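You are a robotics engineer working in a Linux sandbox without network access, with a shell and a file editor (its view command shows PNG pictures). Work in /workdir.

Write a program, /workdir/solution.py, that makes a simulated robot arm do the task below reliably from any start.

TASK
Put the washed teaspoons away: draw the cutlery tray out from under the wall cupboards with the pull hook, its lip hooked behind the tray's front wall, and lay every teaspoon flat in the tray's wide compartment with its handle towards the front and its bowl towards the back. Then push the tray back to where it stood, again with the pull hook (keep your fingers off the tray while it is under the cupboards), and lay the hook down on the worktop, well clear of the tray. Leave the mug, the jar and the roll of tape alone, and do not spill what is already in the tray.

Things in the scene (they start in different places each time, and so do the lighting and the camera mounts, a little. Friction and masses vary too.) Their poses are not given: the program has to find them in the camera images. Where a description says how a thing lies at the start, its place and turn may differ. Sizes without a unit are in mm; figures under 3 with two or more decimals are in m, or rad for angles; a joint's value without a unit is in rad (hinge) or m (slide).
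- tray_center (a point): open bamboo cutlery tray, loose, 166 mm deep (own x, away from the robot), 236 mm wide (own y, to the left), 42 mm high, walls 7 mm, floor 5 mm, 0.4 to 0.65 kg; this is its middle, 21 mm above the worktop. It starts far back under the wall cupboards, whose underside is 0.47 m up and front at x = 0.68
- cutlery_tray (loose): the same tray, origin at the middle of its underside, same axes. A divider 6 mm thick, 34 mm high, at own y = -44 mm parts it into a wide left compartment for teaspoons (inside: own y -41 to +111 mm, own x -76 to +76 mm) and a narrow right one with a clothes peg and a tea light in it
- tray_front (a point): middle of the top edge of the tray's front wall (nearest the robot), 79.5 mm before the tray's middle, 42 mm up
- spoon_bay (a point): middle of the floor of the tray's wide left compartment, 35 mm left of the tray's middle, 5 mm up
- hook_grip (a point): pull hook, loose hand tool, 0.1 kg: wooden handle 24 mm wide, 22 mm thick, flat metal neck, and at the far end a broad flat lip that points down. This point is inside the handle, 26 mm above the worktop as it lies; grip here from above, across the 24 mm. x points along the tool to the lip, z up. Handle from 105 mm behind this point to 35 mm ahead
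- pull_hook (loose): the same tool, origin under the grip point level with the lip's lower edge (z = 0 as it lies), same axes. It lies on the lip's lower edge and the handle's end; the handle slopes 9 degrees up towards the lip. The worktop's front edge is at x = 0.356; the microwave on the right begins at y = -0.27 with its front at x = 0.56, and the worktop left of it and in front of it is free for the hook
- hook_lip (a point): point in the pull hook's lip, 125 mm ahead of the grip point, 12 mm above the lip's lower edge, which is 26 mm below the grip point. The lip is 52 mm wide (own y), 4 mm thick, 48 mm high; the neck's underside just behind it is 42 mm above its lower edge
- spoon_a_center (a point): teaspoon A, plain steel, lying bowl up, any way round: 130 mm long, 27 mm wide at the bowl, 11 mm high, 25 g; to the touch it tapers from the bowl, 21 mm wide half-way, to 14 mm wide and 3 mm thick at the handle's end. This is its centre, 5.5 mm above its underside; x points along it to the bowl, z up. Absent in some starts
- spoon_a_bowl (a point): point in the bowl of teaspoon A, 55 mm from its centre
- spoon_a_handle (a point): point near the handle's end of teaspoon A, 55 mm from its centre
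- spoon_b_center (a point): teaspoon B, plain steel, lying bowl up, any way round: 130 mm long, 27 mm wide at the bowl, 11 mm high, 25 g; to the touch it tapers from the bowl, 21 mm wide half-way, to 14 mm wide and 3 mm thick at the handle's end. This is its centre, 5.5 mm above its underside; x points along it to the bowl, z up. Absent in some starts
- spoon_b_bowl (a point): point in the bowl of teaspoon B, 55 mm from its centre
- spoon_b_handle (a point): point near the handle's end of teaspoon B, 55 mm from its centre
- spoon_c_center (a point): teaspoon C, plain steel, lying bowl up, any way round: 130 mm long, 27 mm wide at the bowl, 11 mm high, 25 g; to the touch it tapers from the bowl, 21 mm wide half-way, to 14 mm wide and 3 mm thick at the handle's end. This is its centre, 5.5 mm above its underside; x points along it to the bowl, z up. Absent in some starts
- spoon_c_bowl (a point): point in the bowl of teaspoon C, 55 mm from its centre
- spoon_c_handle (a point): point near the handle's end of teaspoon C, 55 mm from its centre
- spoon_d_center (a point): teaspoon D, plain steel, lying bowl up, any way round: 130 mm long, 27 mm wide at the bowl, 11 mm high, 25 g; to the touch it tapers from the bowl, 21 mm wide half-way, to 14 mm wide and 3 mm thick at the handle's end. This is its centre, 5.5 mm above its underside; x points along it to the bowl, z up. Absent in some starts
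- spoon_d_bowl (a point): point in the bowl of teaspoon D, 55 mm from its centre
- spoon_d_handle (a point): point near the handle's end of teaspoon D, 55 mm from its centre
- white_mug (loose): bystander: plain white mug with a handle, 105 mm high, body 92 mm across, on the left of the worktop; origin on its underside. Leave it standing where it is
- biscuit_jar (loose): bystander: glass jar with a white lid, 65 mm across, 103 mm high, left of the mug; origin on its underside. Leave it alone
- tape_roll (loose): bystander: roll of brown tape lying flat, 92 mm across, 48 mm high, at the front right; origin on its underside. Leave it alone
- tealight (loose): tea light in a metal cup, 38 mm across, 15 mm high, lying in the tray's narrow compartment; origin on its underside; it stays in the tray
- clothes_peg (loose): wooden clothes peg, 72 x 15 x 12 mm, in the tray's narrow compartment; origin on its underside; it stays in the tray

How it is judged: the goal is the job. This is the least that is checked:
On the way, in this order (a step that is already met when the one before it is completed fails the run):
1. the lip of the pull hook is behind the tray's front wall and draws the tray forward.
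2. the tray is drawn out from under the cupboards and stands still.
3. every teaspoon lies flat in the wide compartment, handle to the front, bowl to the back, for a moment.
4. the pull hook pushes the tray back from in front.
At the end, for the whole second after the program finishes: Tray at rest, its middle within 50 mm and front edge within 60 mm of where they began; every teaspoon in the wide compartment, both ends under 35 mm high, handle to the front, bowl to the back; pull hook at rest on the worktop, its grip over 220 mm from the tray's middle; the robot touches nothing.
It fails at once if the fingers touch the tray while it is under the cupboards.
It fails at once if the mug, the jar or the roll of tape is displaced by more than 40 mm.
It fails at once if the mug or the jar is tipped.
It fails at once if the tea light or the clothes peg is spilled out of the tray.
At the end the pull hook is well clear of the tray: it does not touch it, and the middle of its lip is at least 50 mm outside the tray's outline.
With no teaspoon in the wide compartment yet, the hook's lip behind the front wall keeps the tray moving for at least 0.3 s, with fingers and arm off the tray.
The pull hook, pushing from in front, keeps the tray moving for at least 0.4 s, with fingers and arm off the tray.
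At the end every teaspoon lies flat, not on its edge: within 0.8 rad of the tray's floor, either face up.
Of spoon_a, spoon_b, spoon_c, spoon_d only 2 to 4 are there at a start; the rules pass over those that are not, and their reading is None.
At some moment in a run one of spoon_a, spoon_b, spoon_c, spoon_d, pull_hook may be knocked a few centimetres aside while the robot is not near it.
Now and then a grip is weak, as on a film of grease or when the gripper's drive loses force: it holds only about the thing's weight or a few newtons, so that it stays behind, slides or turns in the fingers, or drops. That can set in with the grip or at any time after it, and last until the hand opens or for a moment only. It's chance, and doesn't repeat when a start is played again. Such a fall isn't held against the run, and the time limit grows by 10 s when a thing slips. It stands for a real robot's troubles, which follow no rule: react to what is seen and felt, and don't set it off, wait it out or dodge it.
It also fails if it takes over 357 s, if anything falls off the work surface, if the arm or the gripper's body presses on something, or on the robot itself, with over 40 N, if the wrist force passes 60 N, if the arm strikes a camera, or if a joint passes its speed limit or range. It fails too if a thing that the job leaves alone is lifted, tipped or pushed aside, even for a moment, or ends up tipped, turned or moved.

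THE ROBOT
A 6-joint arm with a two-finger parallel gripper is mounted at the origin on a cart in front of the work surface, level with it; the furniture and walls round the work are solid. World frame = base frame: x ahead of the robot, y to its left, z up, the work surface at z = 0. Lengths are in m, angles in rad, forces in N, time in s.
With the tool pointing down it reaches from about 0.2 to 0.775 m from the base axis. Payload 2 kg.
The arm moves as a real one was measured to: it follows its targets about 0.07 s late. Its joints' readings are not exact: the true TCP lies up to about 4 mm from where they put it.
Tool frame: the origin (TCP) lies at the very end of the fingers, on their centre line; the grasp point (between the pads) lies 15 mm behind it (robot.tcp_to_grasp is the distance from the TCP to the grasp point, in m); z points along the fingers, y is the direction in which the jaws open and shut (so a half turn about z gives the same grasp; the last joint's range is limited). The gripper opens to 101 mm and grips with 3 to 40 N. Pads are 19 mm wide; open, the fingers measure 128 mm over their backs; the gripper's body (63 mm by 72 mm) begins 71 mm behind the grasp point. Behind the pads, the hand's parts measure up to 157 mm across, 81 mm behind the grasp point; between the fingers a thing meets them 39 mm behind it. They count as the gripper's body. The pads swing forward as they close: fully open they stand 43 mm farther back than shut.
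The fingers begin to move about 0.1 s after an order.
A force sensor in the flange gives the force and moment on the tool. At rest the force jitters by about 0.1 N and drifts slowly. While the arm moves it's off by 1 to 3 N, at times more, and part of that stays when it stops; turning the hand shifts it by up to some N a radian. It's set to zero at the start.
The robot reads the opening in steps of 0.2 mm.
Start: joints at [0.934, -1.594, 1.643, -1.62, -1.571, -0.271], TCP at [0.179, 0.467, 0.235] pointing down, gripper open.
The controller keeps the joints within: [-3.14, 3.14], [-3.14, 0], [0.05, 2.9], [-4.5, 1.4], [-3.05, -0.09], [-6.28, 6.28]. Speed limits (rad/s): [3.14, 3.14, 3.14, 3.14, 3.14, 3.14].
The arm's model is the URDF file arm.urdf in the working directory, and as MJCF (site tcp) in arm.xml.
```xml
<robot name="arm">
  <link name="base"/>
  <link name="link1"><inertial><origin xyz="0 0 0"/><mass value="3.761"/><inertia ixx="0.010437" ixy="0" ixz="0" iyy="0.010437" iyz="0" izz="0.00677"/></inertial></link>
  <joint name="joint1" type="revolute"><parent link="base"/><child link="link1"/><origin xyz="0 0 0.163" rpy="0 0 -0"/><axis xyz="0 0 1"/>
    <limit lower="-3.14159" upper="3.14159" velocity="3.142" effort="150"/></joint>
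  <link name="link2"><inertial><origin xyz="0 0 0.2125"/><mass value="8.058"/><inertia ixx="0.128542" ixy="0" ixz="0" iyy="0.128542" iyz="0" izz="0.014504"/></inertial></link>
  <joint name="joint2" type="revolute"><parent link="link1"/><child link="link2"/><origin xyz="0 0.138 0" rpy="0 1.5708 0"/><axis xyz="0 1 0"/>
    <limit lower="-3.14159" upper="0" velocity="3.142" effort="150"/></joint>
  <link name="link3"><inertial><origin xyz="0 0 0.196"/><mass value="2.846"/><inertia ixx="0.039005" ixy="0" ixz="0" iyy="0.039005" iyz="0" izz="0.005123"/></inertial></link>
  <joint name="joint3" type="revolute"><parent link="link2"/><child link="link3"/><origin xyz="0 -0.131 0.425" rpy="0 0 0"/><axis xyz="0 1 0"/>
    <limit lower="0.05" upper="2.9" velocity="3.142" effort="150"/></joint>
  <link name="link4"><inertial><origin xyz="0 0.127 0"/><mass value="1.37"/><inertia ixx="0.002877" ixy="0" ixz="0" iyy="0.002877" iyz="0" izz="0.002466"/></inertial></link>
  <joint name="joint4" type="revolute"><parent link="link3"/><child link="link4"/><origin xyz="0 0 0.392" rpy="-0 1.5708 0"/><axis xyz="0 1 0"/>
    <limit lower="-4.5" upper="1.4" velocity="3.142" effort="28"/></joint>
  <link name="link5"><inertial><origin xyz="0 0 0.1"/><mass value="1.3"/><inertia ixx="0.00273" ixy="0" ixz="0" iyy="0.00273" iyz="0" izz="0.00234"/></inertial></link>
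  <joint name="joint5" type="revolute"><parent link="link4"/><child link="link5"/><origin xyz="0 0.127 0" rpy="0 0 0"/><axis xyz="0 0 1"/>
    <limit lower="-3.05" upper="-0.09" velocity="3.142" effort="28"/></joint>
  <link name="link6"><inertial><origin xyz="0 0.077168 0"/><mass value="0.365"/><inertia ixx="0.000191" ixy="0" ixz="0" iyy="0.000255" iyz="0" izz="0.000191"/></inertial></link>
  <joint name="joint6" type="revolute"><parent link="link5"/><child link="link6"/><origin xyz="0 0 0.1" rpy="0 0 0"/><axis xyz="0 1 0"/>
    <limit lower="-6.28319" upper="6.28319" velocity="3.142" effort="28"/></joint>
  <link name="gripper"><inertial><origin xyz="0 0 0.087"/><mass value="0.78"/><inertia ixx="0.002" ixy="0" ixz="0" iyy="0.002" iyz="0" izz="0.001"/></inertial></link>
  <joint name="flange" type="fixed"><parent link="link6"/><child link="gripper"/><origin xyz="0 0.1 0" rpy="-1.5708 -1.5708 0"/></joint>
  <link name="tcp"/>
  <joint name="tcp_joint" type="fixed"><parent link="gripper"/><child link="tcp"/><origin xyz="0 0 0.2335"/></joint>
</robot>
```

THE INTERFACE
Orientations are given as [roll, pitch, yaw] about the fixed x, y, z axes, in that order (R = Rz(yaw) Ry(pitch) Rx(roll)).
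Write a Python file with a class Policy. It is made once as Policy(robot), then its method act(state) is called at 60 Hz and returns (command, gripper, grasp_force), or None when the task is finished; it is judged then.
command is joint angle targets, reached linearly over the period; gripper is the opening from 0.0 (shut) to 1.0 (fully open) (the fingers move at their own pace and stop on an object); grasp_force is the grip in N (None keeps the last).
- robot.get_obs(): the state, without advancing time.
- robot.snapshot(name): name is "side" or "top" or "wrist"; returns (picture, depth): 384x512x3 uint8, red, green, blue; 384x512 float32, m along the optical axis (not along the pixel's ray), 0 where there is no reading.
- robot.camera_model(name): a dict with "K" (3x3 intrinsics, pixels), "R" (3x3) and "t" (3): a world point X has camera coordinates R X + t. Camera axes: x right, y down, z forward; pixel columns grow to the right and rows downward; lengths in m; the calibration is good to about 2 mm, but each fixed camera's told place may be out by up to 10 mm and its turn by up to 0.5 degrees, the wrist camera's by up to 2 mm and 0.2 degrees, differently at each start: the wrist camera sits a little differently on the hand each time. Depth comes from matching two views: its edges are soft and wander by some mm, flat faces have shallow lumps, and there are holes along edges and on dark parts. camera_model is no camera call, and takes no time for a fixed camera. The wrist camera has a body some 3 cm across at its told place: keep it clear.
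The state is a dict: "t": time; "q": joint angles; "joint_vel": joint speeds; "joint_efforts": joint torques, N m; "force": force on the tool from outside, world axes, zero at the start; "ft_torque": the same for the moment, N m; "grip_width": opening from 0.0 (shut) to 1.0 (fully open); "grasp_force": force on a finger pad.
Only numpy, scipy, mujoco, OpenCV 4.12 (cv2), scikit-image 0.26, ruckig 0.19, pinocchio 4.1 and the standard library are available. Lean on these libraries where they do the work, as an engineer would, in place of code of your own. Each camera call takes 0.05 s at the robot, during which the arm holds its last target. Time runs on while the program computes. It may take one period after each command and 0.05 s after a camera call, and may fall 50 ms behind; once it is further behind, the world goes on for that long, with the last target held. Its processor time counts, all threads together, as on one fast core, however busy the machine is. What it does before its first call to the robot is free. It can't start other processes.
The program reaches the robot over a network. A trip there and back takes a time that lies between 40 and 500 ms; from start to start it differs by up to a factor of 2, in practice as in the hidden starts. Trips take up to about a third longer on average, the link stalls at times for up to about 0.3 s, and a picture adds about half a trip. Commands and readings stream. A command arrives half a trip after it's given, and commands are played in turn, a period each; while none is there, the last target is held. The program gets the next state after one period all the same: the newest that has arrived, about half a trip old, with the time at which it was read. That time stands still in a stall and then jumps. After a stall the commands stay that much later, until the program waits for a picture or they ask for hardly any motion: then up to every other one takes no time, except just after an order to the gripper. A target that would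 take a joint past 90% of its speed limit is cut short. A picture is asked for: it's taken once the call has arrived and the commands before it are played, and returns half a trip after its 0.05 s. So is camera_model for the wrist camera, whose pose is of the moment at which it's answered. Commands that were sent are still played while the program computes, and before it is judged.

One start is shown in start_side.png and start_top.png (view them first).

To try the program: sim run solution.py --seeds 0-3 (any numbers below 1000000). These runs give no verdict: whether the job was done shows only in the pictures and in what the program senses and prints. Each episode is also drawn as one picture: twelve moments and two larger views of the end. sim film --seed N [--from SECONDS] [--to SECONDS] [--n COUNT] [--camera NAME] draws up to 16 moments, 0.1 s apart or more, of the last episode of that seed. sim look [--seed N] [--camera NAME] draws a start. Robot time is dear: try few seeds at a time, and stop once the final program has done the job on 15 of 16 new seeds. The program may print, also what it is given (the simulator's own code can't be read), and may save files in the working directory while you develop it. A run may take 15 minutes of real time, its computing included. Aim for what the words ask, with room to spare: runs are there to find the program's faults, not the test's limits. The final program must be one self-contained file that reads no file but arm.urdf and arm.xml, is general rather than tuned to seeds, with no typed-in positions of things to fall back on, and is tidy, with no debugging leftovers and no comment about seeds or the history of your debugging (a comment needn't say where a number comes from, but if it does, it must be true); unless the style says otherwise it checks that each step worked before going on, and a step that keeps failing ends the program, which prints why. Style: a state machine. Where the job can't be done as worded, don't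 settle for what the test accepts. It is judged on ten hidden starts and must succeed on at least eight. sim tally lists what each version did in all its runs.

View /workdir/start_side.png

View /workdir/start_top.png

```bash
cd /workdir; ls -la; cat arm.xml; sim --help; sim run --help; nproc; python -V
```

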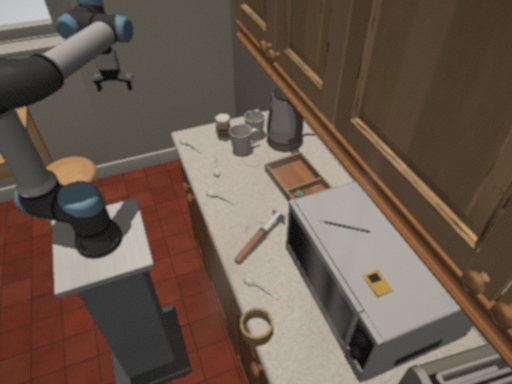

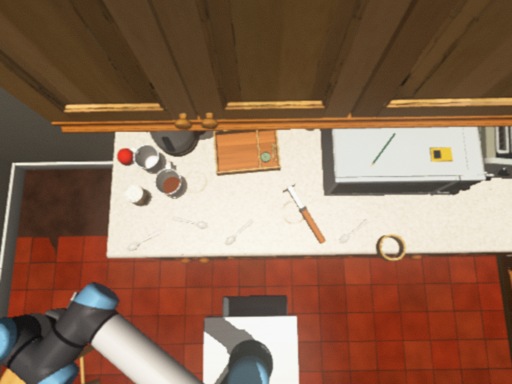

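```text
total 560
drwxr-xr-x  3 agent agent   4096 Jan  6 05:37 .
drwxr-xr-x 23 root  root    4096 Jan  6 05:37 ..
-rw-r--r--  1 agent agent   2854 Jan  1  1970 arm.urdf
-rw-r--r--  1 agent agent   1909 Jan  1  1970 arm.xml
drwxr-xr-x  2 agent agent   4096 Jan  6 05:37 pics
-rw-r--r--  1 agent agent 283125 Jan  1  1970 start_side.png
-rw-r--r--  1 agent agent 264330 Jan  1  1970 start_top.png
<mujoco model="arm">
  <compiler angle="radian" eulerseq="XYZ"/>
  <worldbody>
    <body name="link1" pos="0 0 0.163" euler="0 0 -0">
      <joint name="joint1" axis="0 0 1" range="-3.14159 3.14159" armature="2.91"/>
      <inertial pos="0 0 0" mass="3.761" fullinertia="0.010437 0.010437 0.00677 0 0 0"/>
      <body name="link2" pos="0 0.138 0" euler="0 1.5708 0">
        <joint name="joint2" axis="0 1 0" range="-3.14159 0" armature="2.91"/>
        <inertial pos="0 0 0.2125" mass="8.058" fullinertia="0.128542 0.128542 0.014504 0 0 0"/>
        <body name="link3" pos="0 -0.131 0.425" euler="0 0 0">
          <joint name="joint3" axis="0 1 0" range="0.05 2.9" armature="2.58"/>
          <inertial pos="0 0 0.196" mass="2.846" fullinertia="0.039005 0.039005 0.005123 0 0 0"/>
          <body name="link4" pos="0 0 0.392" euler="-0 1.5708 0">
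            <joint name="joint4" axis="0 1 0" range="-4.5 1.4" armature="0.302"/>
            <inertial pos="0 0.127 0" mass="1.37" fullinertia="0.002877 0.002877 0.002466 0 0 0"/>
            <body name="link5" pos="0 0.127 0" euler="0 0 0">
              <joint name="joint5" axis="0 0 1" range="-3.05 -0.09" armature="0.297"/>
              <inertial pos="0 0 0.1" mass="1.3" fullinertia="0.00273 0.00273 0.00234 0 0 0"/>
              <body name="link6" pos="0 0 0.1" euler="0 0 0">
                <joint name="joint6" axis="0 1 0" range="-6.28319 6.28319" armature="0.292"/>
                <inertial pos="0 0.077168 0" mass="0.365" fullinertia="0.000191 0.000255 0.000191 0 0 0"/>
                <body name="gripper" pos="0 0.1 0" euler="-1.5708 -1.5708 0">
                  <inertial pos="0 0 0.087" mass="0.78" diaginertia="0.002 0.002 0.001"/>
                  <site name="tcp" pos="0 0 0.2335"/>
                </body>
              </body>
            </body>
          </body>
        </body>
      </body>
    </body>
  </worldbody>
</mujoco>usage: sim [-h] {run,look,film,tally} ...

positional arguments:
  {run,look,film,tally}

options:
  -h, --help            show this help message and exit
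usage: sim run [-h] [--seeds SEEDS] [--film] program

positional arguments:
  program

options:
  -h, --help     show this help message and exit
  --seeds SEEDS
  --film
4
Python 3.13.15
```

```bash
cd /workdir; sim look --help; sim film --help; sim tally; for s in 1 2 3 4 5 6; do sim look --seed $s --camera top; done; sim look --seed 1 --camera wrist; ls pics
```

```text
usage: sim look [-h] [--seed SEED] [--camera CAMERA]

options:
  -h, --help       show this help message and exit
  --seed SEED
  --camera CAMERA
usage: sim film [-h] [--seed SEED] [--from START] [--to STOP] [--n N]
                [--camera CAMERA]

options:
  -h, --help       show this help message and exit
  --seed SEED
  --from START
  --to STOP
  --n N
  --camera CAMERA
no runs yet
picture: /workdir/pics/look_1.png
picture: /workdir/pics/look_2.png
picture: /workdir/pics/look_3.png
picture: /workdir/pics/look_4.png
picture: /workdir/pics/look_5.png
picture: /workdir/pics/look_6.png
picture: /workdir/pics/look_7.png
look_1.png
look_2.png
look_3.png
look_4.png
look_5.png
look_6.png
look_7.png
```

```bash
cd /workdir; python -c "
import cv2,numpy as np
im=[cv2.imread(f'pics/look_{i}.png') for i in range(1,7)]
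print(im[0].shape)
im=[cv2.resize(i[100:290,80:480],None,fx=2,fy=2,interpolation=cv2.INTER_CUBIC) for i in im]
cv2.imwrite('m.png',np.vstack([np.hstack(im[i:i+2]) for i in (0,2,4)]))"
```

View /workdir/m.png

View /workdir/pics/look_7.png

```text
(384, 512, 3)
```

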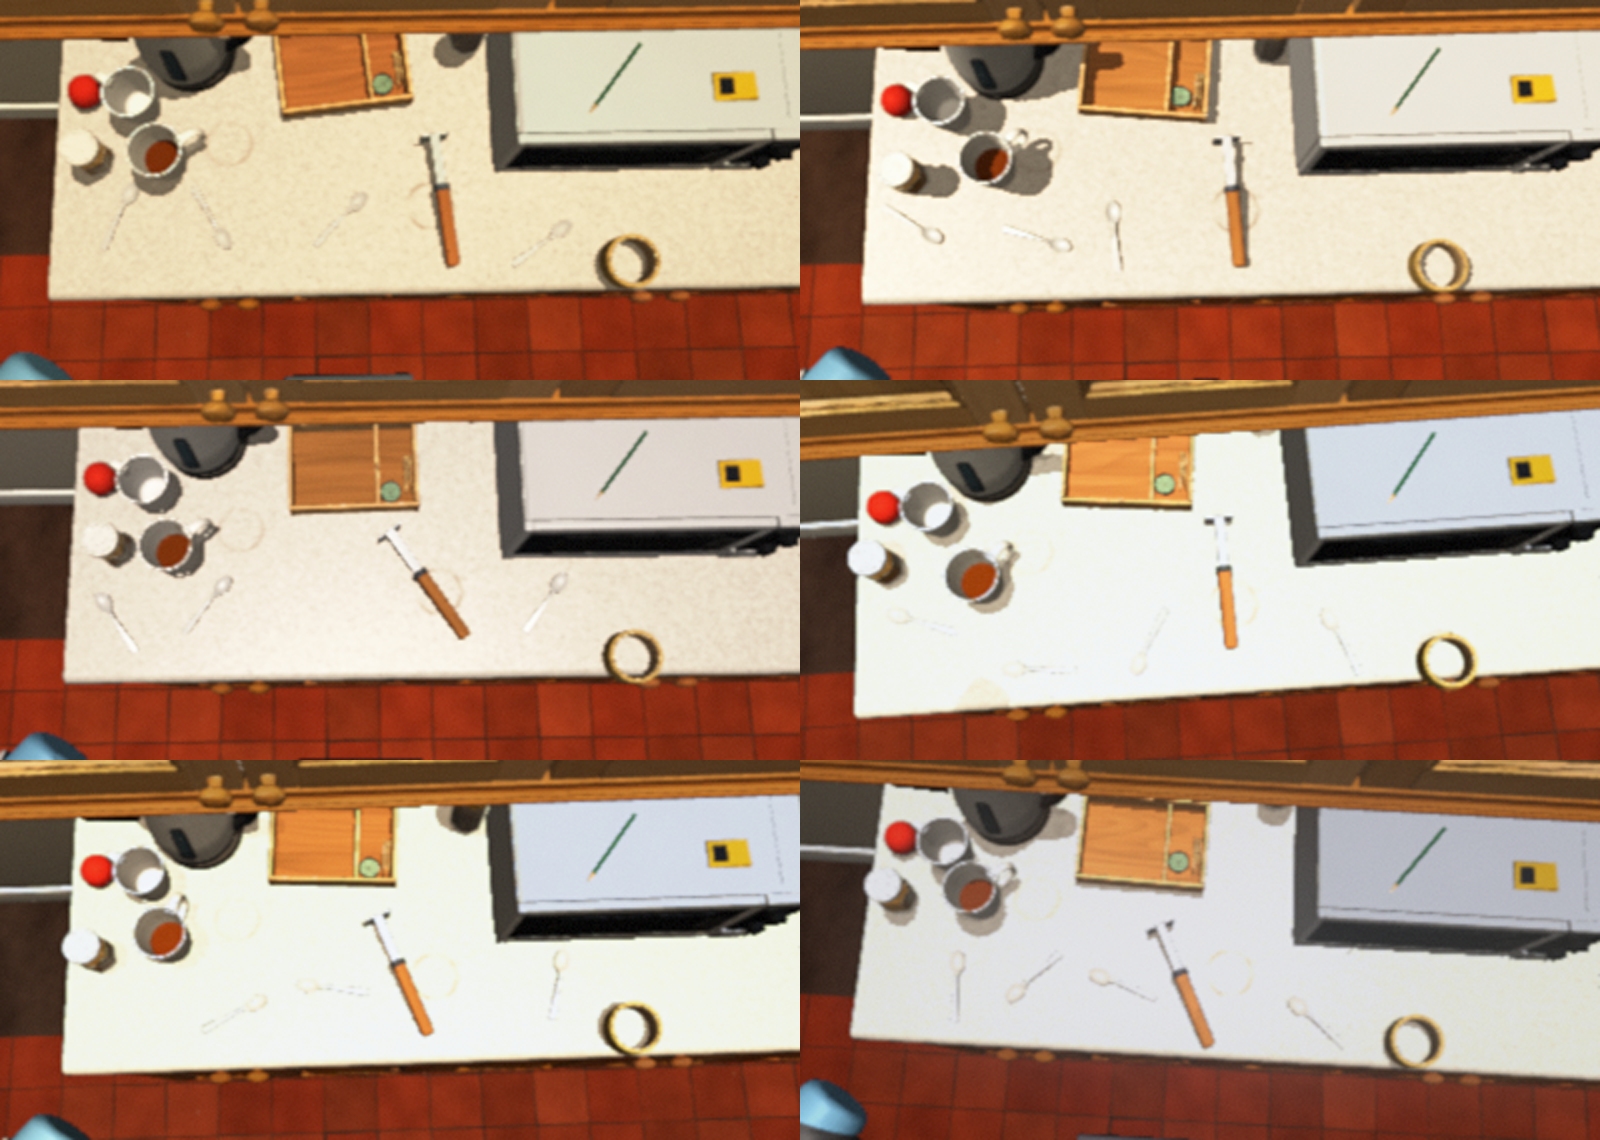

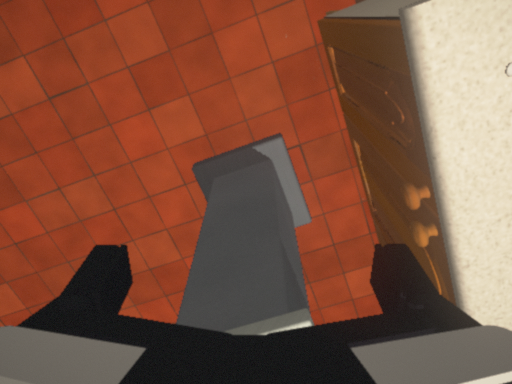

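```bash
cd /workdir; mkdir -p data; cat > probe0.py <<'E'
import numpy as np, mujoco, pickle, time
class Policy:
    def __init__(s, robot):
        s.r=robot; s.m=mujoco.MjModel.from_xml_path('arm.xml'); s.d=mujoco.MjData(s.m)
    def act(s, st):
        np.set_printoptions(precision=4,suppress=True)
        print(st, s.r.tcp_to_grasp, [a for a in dir(s.r) if a[0]!='_'])
        s.d.qpos[:]=st['q']; mujoco.mj_kinematics(s.m,s.d)
        R=s.d.site_xmat[0].reshape(3,3); p=s.d.site_xpos[0]; print(R,p)
        o={}
        for n in ('top','side','wrist'):
            t0=s.r.get_obs()['t']
            im,d=s.r.snapshot(n); t1=s.r.get_obs()['t']; c=s.r.camera_model(n); o[n]=(im,d,c)
            C=-np.array(c['R']).T@c['t']
            print(n,c,C,t0,t1,s.r.get_obs()['t'])
        print('cam in tool',R.T@(C-p), R.T@np.array(c['R']).T)
        pickle.dump(o,open('data/p0.pkl','wb'))
        return None
E
time sim run probe0.py --seeds 4
```

```text
seed 4: ran (2.4 s)
  peaks (forces smoothed over 0.04 s; joint_speed as a share of its limit): {'wrist_N': 0.02, 'joint_speed': 0.0}
  printed:
    {'t': 0.0, 'q': array([ 0.9337, -1.5939,  1.6434, -1.6203, -1.5708, -0.2713]), 'joint_vel': array([ 0.    ,  0.0004, -0.0004, -0.0007, -0.0004,  0.0004]), 'joint_efforts': array([  0.0037, -21.695 , -22.5097,  -2.3992,  -0.0067,  -0.0026]), 'force': array([0., 0., 0.]), 'ft_torque': array([ 0.0009, -0.0018,  0.0082]), 'grasp_force': 0.0, 'grip_width': 0.999404761904762} 0.015 ['IKError', 'camera_model', 'get_obs', 'snapshot', 'tcp_to_grasp']
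    [[ 0.3577  0.9338 -0.    ]
     [ 0.9338 -0.3577 -0.    ]
     [-0.     -0.     -1.    ]] [0.1788 0.4669 0.235 ]
    top {'K': array([[380.0844,   0.    , 261.0576],
           [  0.    , 380.0844, 188.6126],
           [  0.    ,   0.    ,   1.    ]]), 'R': array([[-0.0741, -0.9972, -0.0068],
           [-0.9741,  0.0738, -0.2139],
           [ 0.2138, -0.0093, -0.9768]]), 't': array([0.0057, 0.5805, 1.235 ])} [ 0.3018 -0.0257  1.3306] 0.0 0.2083 0.2083
    side {'K': array([[401.8786,   0.    , 262.0349],
           [  0.    , 401.8786, 189.2823],
           [  0.    ,   0.    ,   1.    ]]), 'R': array([[ 0.9279, -0.3726,  0.0122],
           [-0.2551, -0.6587, -0.7079],
           [ 0.2718,  0.6537, -0.7062]]), 't': array([-0.5522,  0.1635,  1.3438])} [ 0.1889 -0.9765  1.0715] 0.2083 0.525 0.525
    wrist {'K': array([[375.5963,   0.    , 256.1212],
           [  0.    , 375.5963, 184.1117],
           [  0.    ,   0.    ,   1.    ]]), 'R': array([[ 0.934 , -0.3572,  0.0003],
           [-0.3265, -0.8535,  0.406 ],
           [-0.1447, -0.3793, -0.9139]]), 't': array([-0.0011,  0.3753,  0.6146])} [0.2125 0.5531 0.4093] 0.525 0.8333 1.0167
    cam in tool [ 0.0926  0.0006 -0.1743] [[ 0.0005 -0.9139 -0.4059]
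     [ 1.      0.0003  0.0005]
     [-0.0003 -0.4059  0.9139]]
1 run

real	0m5.155s
user	0m0.010s
sys	0m0.019s
```

```bash
cd /workdir; cat > v0.py <<'E'
import pickle,numpy as np,cv2
o=pickle.load(open('data/p0.pkl','rb'))
def cloud(d,c):
    v,u=np.mgrid[:384,:512]; K=c['K']
    P=np.stack([(u-K[0,2])/K[0,0]*d,(v-K[1,2])/K[1,1]*d,d],-1)
    return (P-c['t'])@c['R']
rows=[]
prof=np.zeros((768,1024,3),np.uint8)
for n in ('top','side'):
    im,d,c=o[n]; P=cloud(d,c)
    z=cv2.applyColorMap(np.clip((P[...,2]+.02)/.08*255,0,255).astype(np.uint8),cv2.COLORMAP_JET); z[d==0]=0
    rows.append(cv2.resize(z,None,fx=2,fy=2,interpolation=0))
    Q=P[d>0]; col=im[d>0][:,::-1]; k=(abs(Q[:,1])<.6)&(Q[:,0]>0)&(Q[:,0]<1.02)&(Q[:,2]>-.05)&(Q[:,2]<.71)
    prof[(717-Q[k,2]*1000).astype(int),(Q[k,0]*1000).astype(int)]=np.maximum(col[k],60)
for x in range(0,1000,100): cv2.line(prof,(x,0),(x,767),(0,80,0)); cv2.line(prof,(0,717-x),(1023,717-x),(0,80,0))
cv2.imwrite('m.png',np.vstack([np.hstack(rows),np.hstack([prof,cv2.resize(o['side'][0][...,::-1],None,fx=2,fy=2)])]))
E
python v0.py
```

View /workdir/m.png

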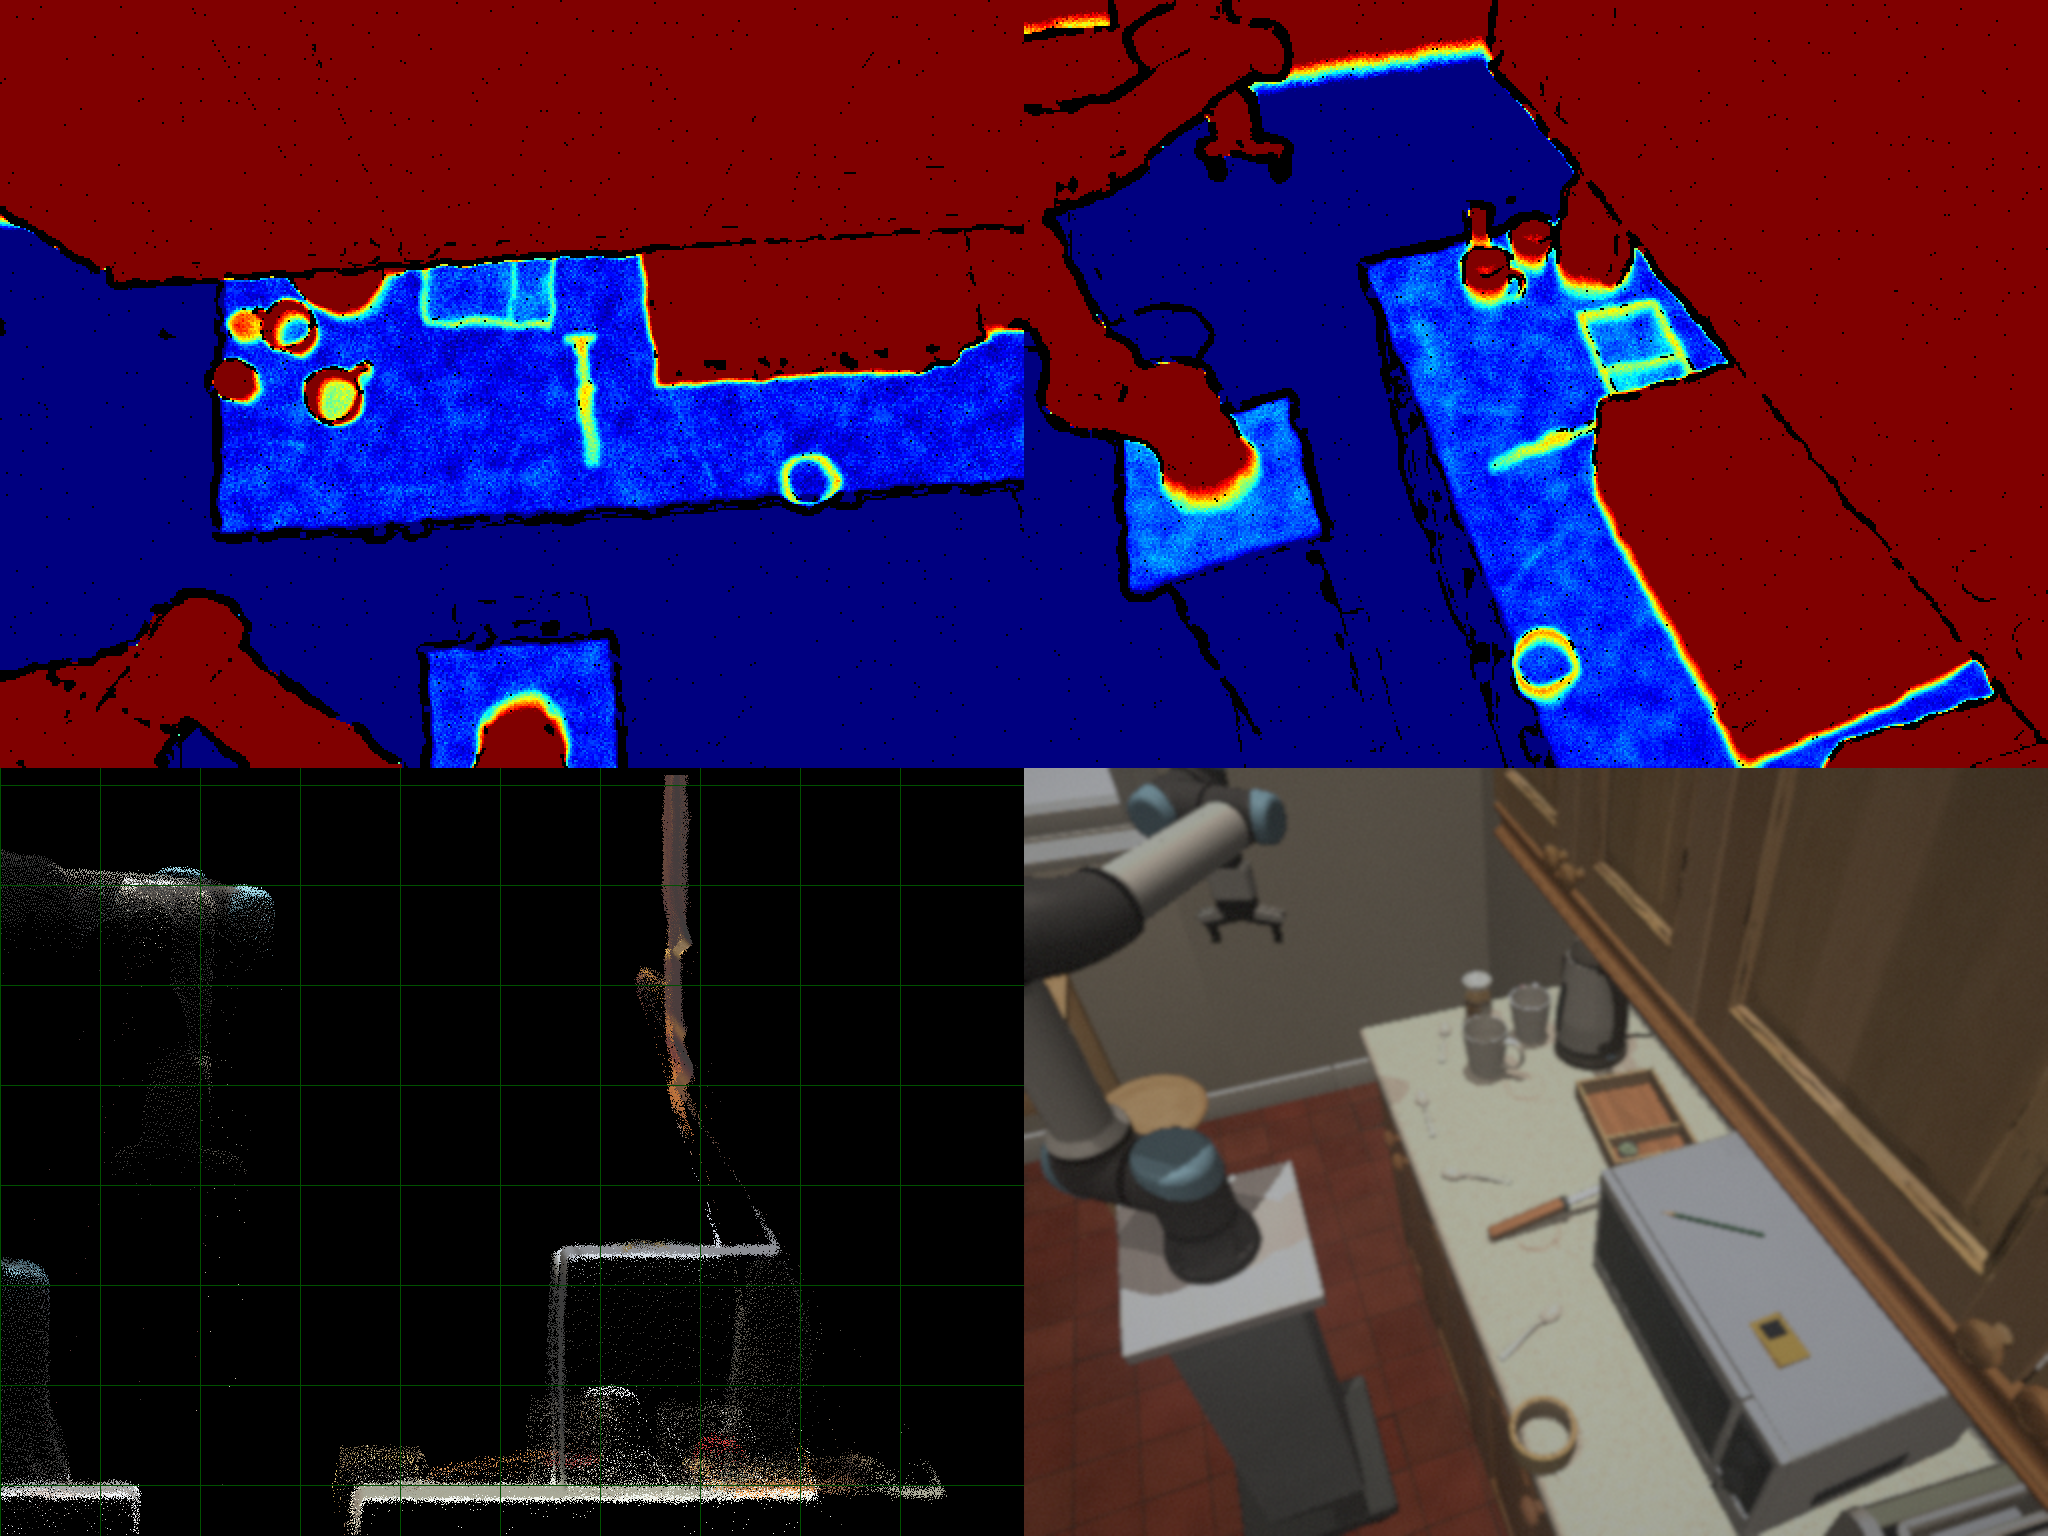

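```bash
cd /workdir; cat > probe1.py <<'E'
import numpy as np, mujoco, pickle, time
from scipy.spatial.transform import Rotation as Rot
EXTRA=True
def tool(yaw,tilt): return Rot.from_euler('xyz',[np.pi,-tilt,yaw]).as_matrix()
class Policy:
    def __init__(s, robot):
        s.r=robot; s.m=mujoco.MjModel.from_xml_path('arm.xml'); s.d=mujoco.MjData(s.m); s.g=1.; s.gen=None
    def fk(s,q):
        s.d.qpos[:]=q; mujoco.mj_kinematics(s.m,s.d); return s.d.site_xpos[0].copy(), s.d.site_xmat[0].reshape(3,3).copy()
    def ik(s,p,R,q):
        q=q.copy(); J=np.zeros((6,6))
        for i in range(20):
            a,B=s.fk(q); e=np.r_[p-a,Rot.from_matrix(R@B.T).as_rotvec()]
            if abs(e).max()<1e-6: break
            mujoco.mj_comPos(s.m,s.d); mujoco.mj_jacSite(s.m,s.d,J[:3],J[3:],0); q+=np.linalg.solve(J,e)
        return q
    def move(s,p,R,T):
        p=np.array(p); a,B=s.fk(s.q); rv=Rot.from_matrix(R@B.T).as_rotvec(); n=int(T*60)
        for i in range(1,n+1):
            u=i/n; u=u**3*(10-15*u+6*u*u); s.q=s.ik(a+u*(p-a),Rot.from_rotvec(rv*u).as_matrix()@B,s.q); yield
    def wait(s,T):
        for i in range(int(T*60)): yield
    def shot(s,k,n='wrist'):
        im,d=s.r.snapshot(n); c=s.r.camera_model(n); st=s.r.get_obs(); p,R=s.fk(st['q']); s.o[k]=(im,d,c,p,R,st['grip_width'])
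        if n=='wrist': print(k,R.T@(-c['R'].T@c['t']-p), p-s.fk(s.q)[0], st['grip_width'],st['force'])
    def run(s):
        s.o={}; s.shot('top','top'); s.shot('side','side')
        for i,y in enumerate((.42,.21,0,-.21,-.38)):
            yield from s.move([.456,y,.158],tool(0,.26),2 if i==0 else 1.2); yield from s.wait(.3); s.shot(f's{i}')
        yield from s.move([.456,-.1,.158],tool(0,.26),1.2)
        yield from s.move([.64,.08,.14],tool(0,.65),1.5); yield from s.wait(.3); s.shot('tray')
        if EXTRA:
            yield from s.move([.43,.09,.05],tool(0,0),1.5); yield from s.wait(.3); s.shot('close')
            yield from s.move([.55,.1,.05],tool(0,0),1.)
            for g in (.7,.45,.3,.2,0):
                s.g=g; yield from s.wait(.8); s.shot(f'g{g}')
            for g in (0,.4):
                s.g=g
                yield from s.move([.55,.1,.007],tool(0,0),1.); yield from s.wait(.6); f0=s.st['force'].copy(); z=.007
                for i in range(600):
                    z-=.002/60; s.q=s.ik(np.array([.55,.1,z]),tool(0,0),s.q); yield
                    if (s.st['force']-f0)[2]>4: break
                for i in range(10):
                    print(g,round(z,4),s.fk(s.st['q'])[0],s.st['force']-f0,s.st['grip_width']); yield from s.wait(.05)
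                yield from s.move([.55,.1,.01],tool(0,0),.5)
        n=f"data/p1_{int(s.o['top'][2]['K'][0,0]*1e3)}.pkl"; print(n); pickle.dump(s.o,open(n,'wb'))
    def act(s, st):
        np.set_printoptions(precision=4,suppress=True); s.st=st
        if s.gen is None: s.q=st['q'].copy(); s.gen=s.run()
        try: next(s.gen)
        except StopIteration: return None
        return s.q,s.g,20
E
time sim run probe1.py --seeds 4; sed 's/EXTRA=True/EXTRA=False/' probe1.py > probe2.py; sim run probe2.py --seeds 1-3 | grep -E "seed|s0|tray|data"
```

```text
seed 4: ran (39.36 s)
  peaks (forces smoothed over 0.04 s; joint_speed as a share of its limit): {'wrist_N': 13.82, 'joint_speed': 0.33}
  printed:
    s0 [ 0.0925  0.0006 -0.1743] [ 0. -0.  0.] 0.999404761904762 [-0.441   4.2339  0.0603]
    s1 [ 0.0926  0.0006 -0.1743] [-0.  0. -0.] 0.999404761904762 [ 0.7548  4.536  -0.7447]
    s2 [ 0.0925  0.0006 -0.1743] [ 0.  0. -0.] 0.999404761904762 [ 0.8876  3.842  -0.2647]
    s3 [ 0.0926  0.0006 -0.1743] [-0.  0. -0.] 0.999404761904762 [ 0.2645  3.4359 -0.5211]
    s4 [ 0.0926  0.0006 -0.1743] [ 0.  0. -0.] 0.999404761904762 [ 0.0751  4.357  -1.172 ]
    tray [ 0.0926  0.0006 -0.1743] [-0.  0. -0.] 0.999404761904762 [ 0.2369  4.3646 -2.2165]
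    close [ 0.0926  0.0006 -0.1743] [-0.  0.  0.] 0.999404761904762 [ 1.6045  4.3731 -0.0471]
    g0.7 [ 0.0925  0.0006 -0.1743] [0. 0. 0.] 0.6995833333333333 [ 1.0771  3.2753 -0.2538]
    g0.45 [ 0.0925  0.0006 -0.1743] [0. 0. 0.] 0.4497321428571429 [ 0.7432  3.491  -0.231 ]
    g0.3 [ 0.0926  0.0006 -0.1743] [0. 0. 0.] 0.29982142857142857 [ 0.8369  3.9107 -0.0602]
    g0.2 [ 0.0926  0.0006 -0.1744] [-0.  0. -0.] 0.19988095238095238 [ 0.5435  3.812  -0.135 ]
    g0 [ 0.0925  0.0006 -0.1743] [ 0. -0.  0.] -0.0 [ 0.3221  3.4826 -0.194 ]
    0 0.0016 [0.55   0.1    0.0022] [-2.9139 -1.1035  4.0516] 0.0
    0 0.0016 [0.55   0.1    0.0022] [-3.8145 -0.9925  6.3611] 0.0
    0 0.0016 [0.55   0.1    0.0022] [-4.4715 -0.7939  7.9431] 0.0
    0 0.0016 [0.55   0.1    0.0022] [-5.3928 -0.6937  9.3323] 0.0
    0 0.0016 [0.55   0.1    0.0021] [-6.5349 -0.3952 11.6374] 0.0
    0 0.0016 [0.5501 0.1    0.0022] [-6.8349 -0.5782 12.1967] 0.0
    0 0.0016 [0.55   0.1    0.0021] [-6.7177 -0.7471 11.7011] 0.0
    0 0.0016 [0.55   0.1    0.0021] [-6.7949 -0.6318 11.7322] 0.0
    0 0.0016 [0.55   0.1    0.0021] [-6.8309 -0.6815 11.5574] 0.0
    0 0.0016 [0.5501 0.1    0.0022] [-6.6841 -0.5826 11.7818] 0.0
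    0.4 -0.0035 [ 0.55    0.1    -0.0029] [-0.6135 -0.169   4.081 ] 0.39976190476190476
    0.4 -0.0035 [ 0.55    0.1    -0.0029] [-1.4205 -0.4679  5.4969] 0.39976190476190476
    0.4 -0.0035 [ 0.55   0.1   -0.003] [-2.5203 -0.4627  7.1277] 0.39976190476190476
    0.4 -0.0035 [ 0.55   0.1   -0.003] [-3.2315 -0.838   8.9615] 0.39976190476190476
    0.4 -0.0035 [ 0.55   0.1   -0.003] [-4.5017 -0.51   11.3313] 0.39976190476190476
    0.4 -0.0035 [ 0.5501  0.1    -0.003 ] [-4.4832 -0.8197 10.869 ] 0.39976190476190476
    0.4 -0.0035 [ 0.55    0.1    -0.0031] [-4.4689 -0.5158 11.0982] 0.39976190476190476
    0.4 -0.0035 [ 0.55   0.1   -0.003] [-4.5205 -0.5022 10.8467] 0.39976190476190476
    0.4 -0.0035 [ 0.5501  0.1    -0.003 ] [-4.7943 -0.6686 10.8418] 0.39976190476190476
    0.4 -0.0035 [ 0.5501  0.1    -0.003 ] [-4.2433 -0.3907 10.996 ] 0.39976190476190476
    data/p1_380084.pkl
seed 4 drawn, picture: /workdir/pics/film_2_4.png
1 run
seed 1: ran (15.62 s)
    s0 [ 0.0926  0.0006 -0.1743] [ 0.  0. -0.] 0.999404761904762 [-5.5453  0.7226 -0.9172]
    tray [ 0.0926  0.0006 -0.1743] [-0.  0. -0.] 0.999404761904762 [-5.8148  1.039  -2.5478]
    data/p1_380084.pkl
seed 2: ran (16.6 s)
    s0 [ 0.0925  0.0006 -0.1743] [ 0. -0.  0.] 0.999404761904762 [-1.4081 -1.1146 -0.3903]
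    tray [ 0.0926  0.0007 -0.1743] [-0.  0.  0.] 0.999404761904762 [-1.8565 -0.7069 -0.322 ]
    data/p1_380084.pkl
seed 3: ran (16.6 s)
    s0 [ 0.0925  0.0006 -0.1743] [0. 0. 0.] 0.999404761904762 [ 0.3547 -2.2238 -0.5361]
    tray [ 0.0925  0.0006 -0.1743] [ 0. -0. -0.] 0.999404761904762 [-1.4242 -1.7899 -0.7721]
    data/p1_380084.pkl
seed 1 drawn, picture: /workdir/pics/film_5_1.png
seed 2 drawn, picture: /workdir/pics/film_5_2.png
seed 3 drawn, picture: /workdir/pics/film_5_3.png

real	0m41.959s
user	0m0.029s
sys	0m0.000s
```

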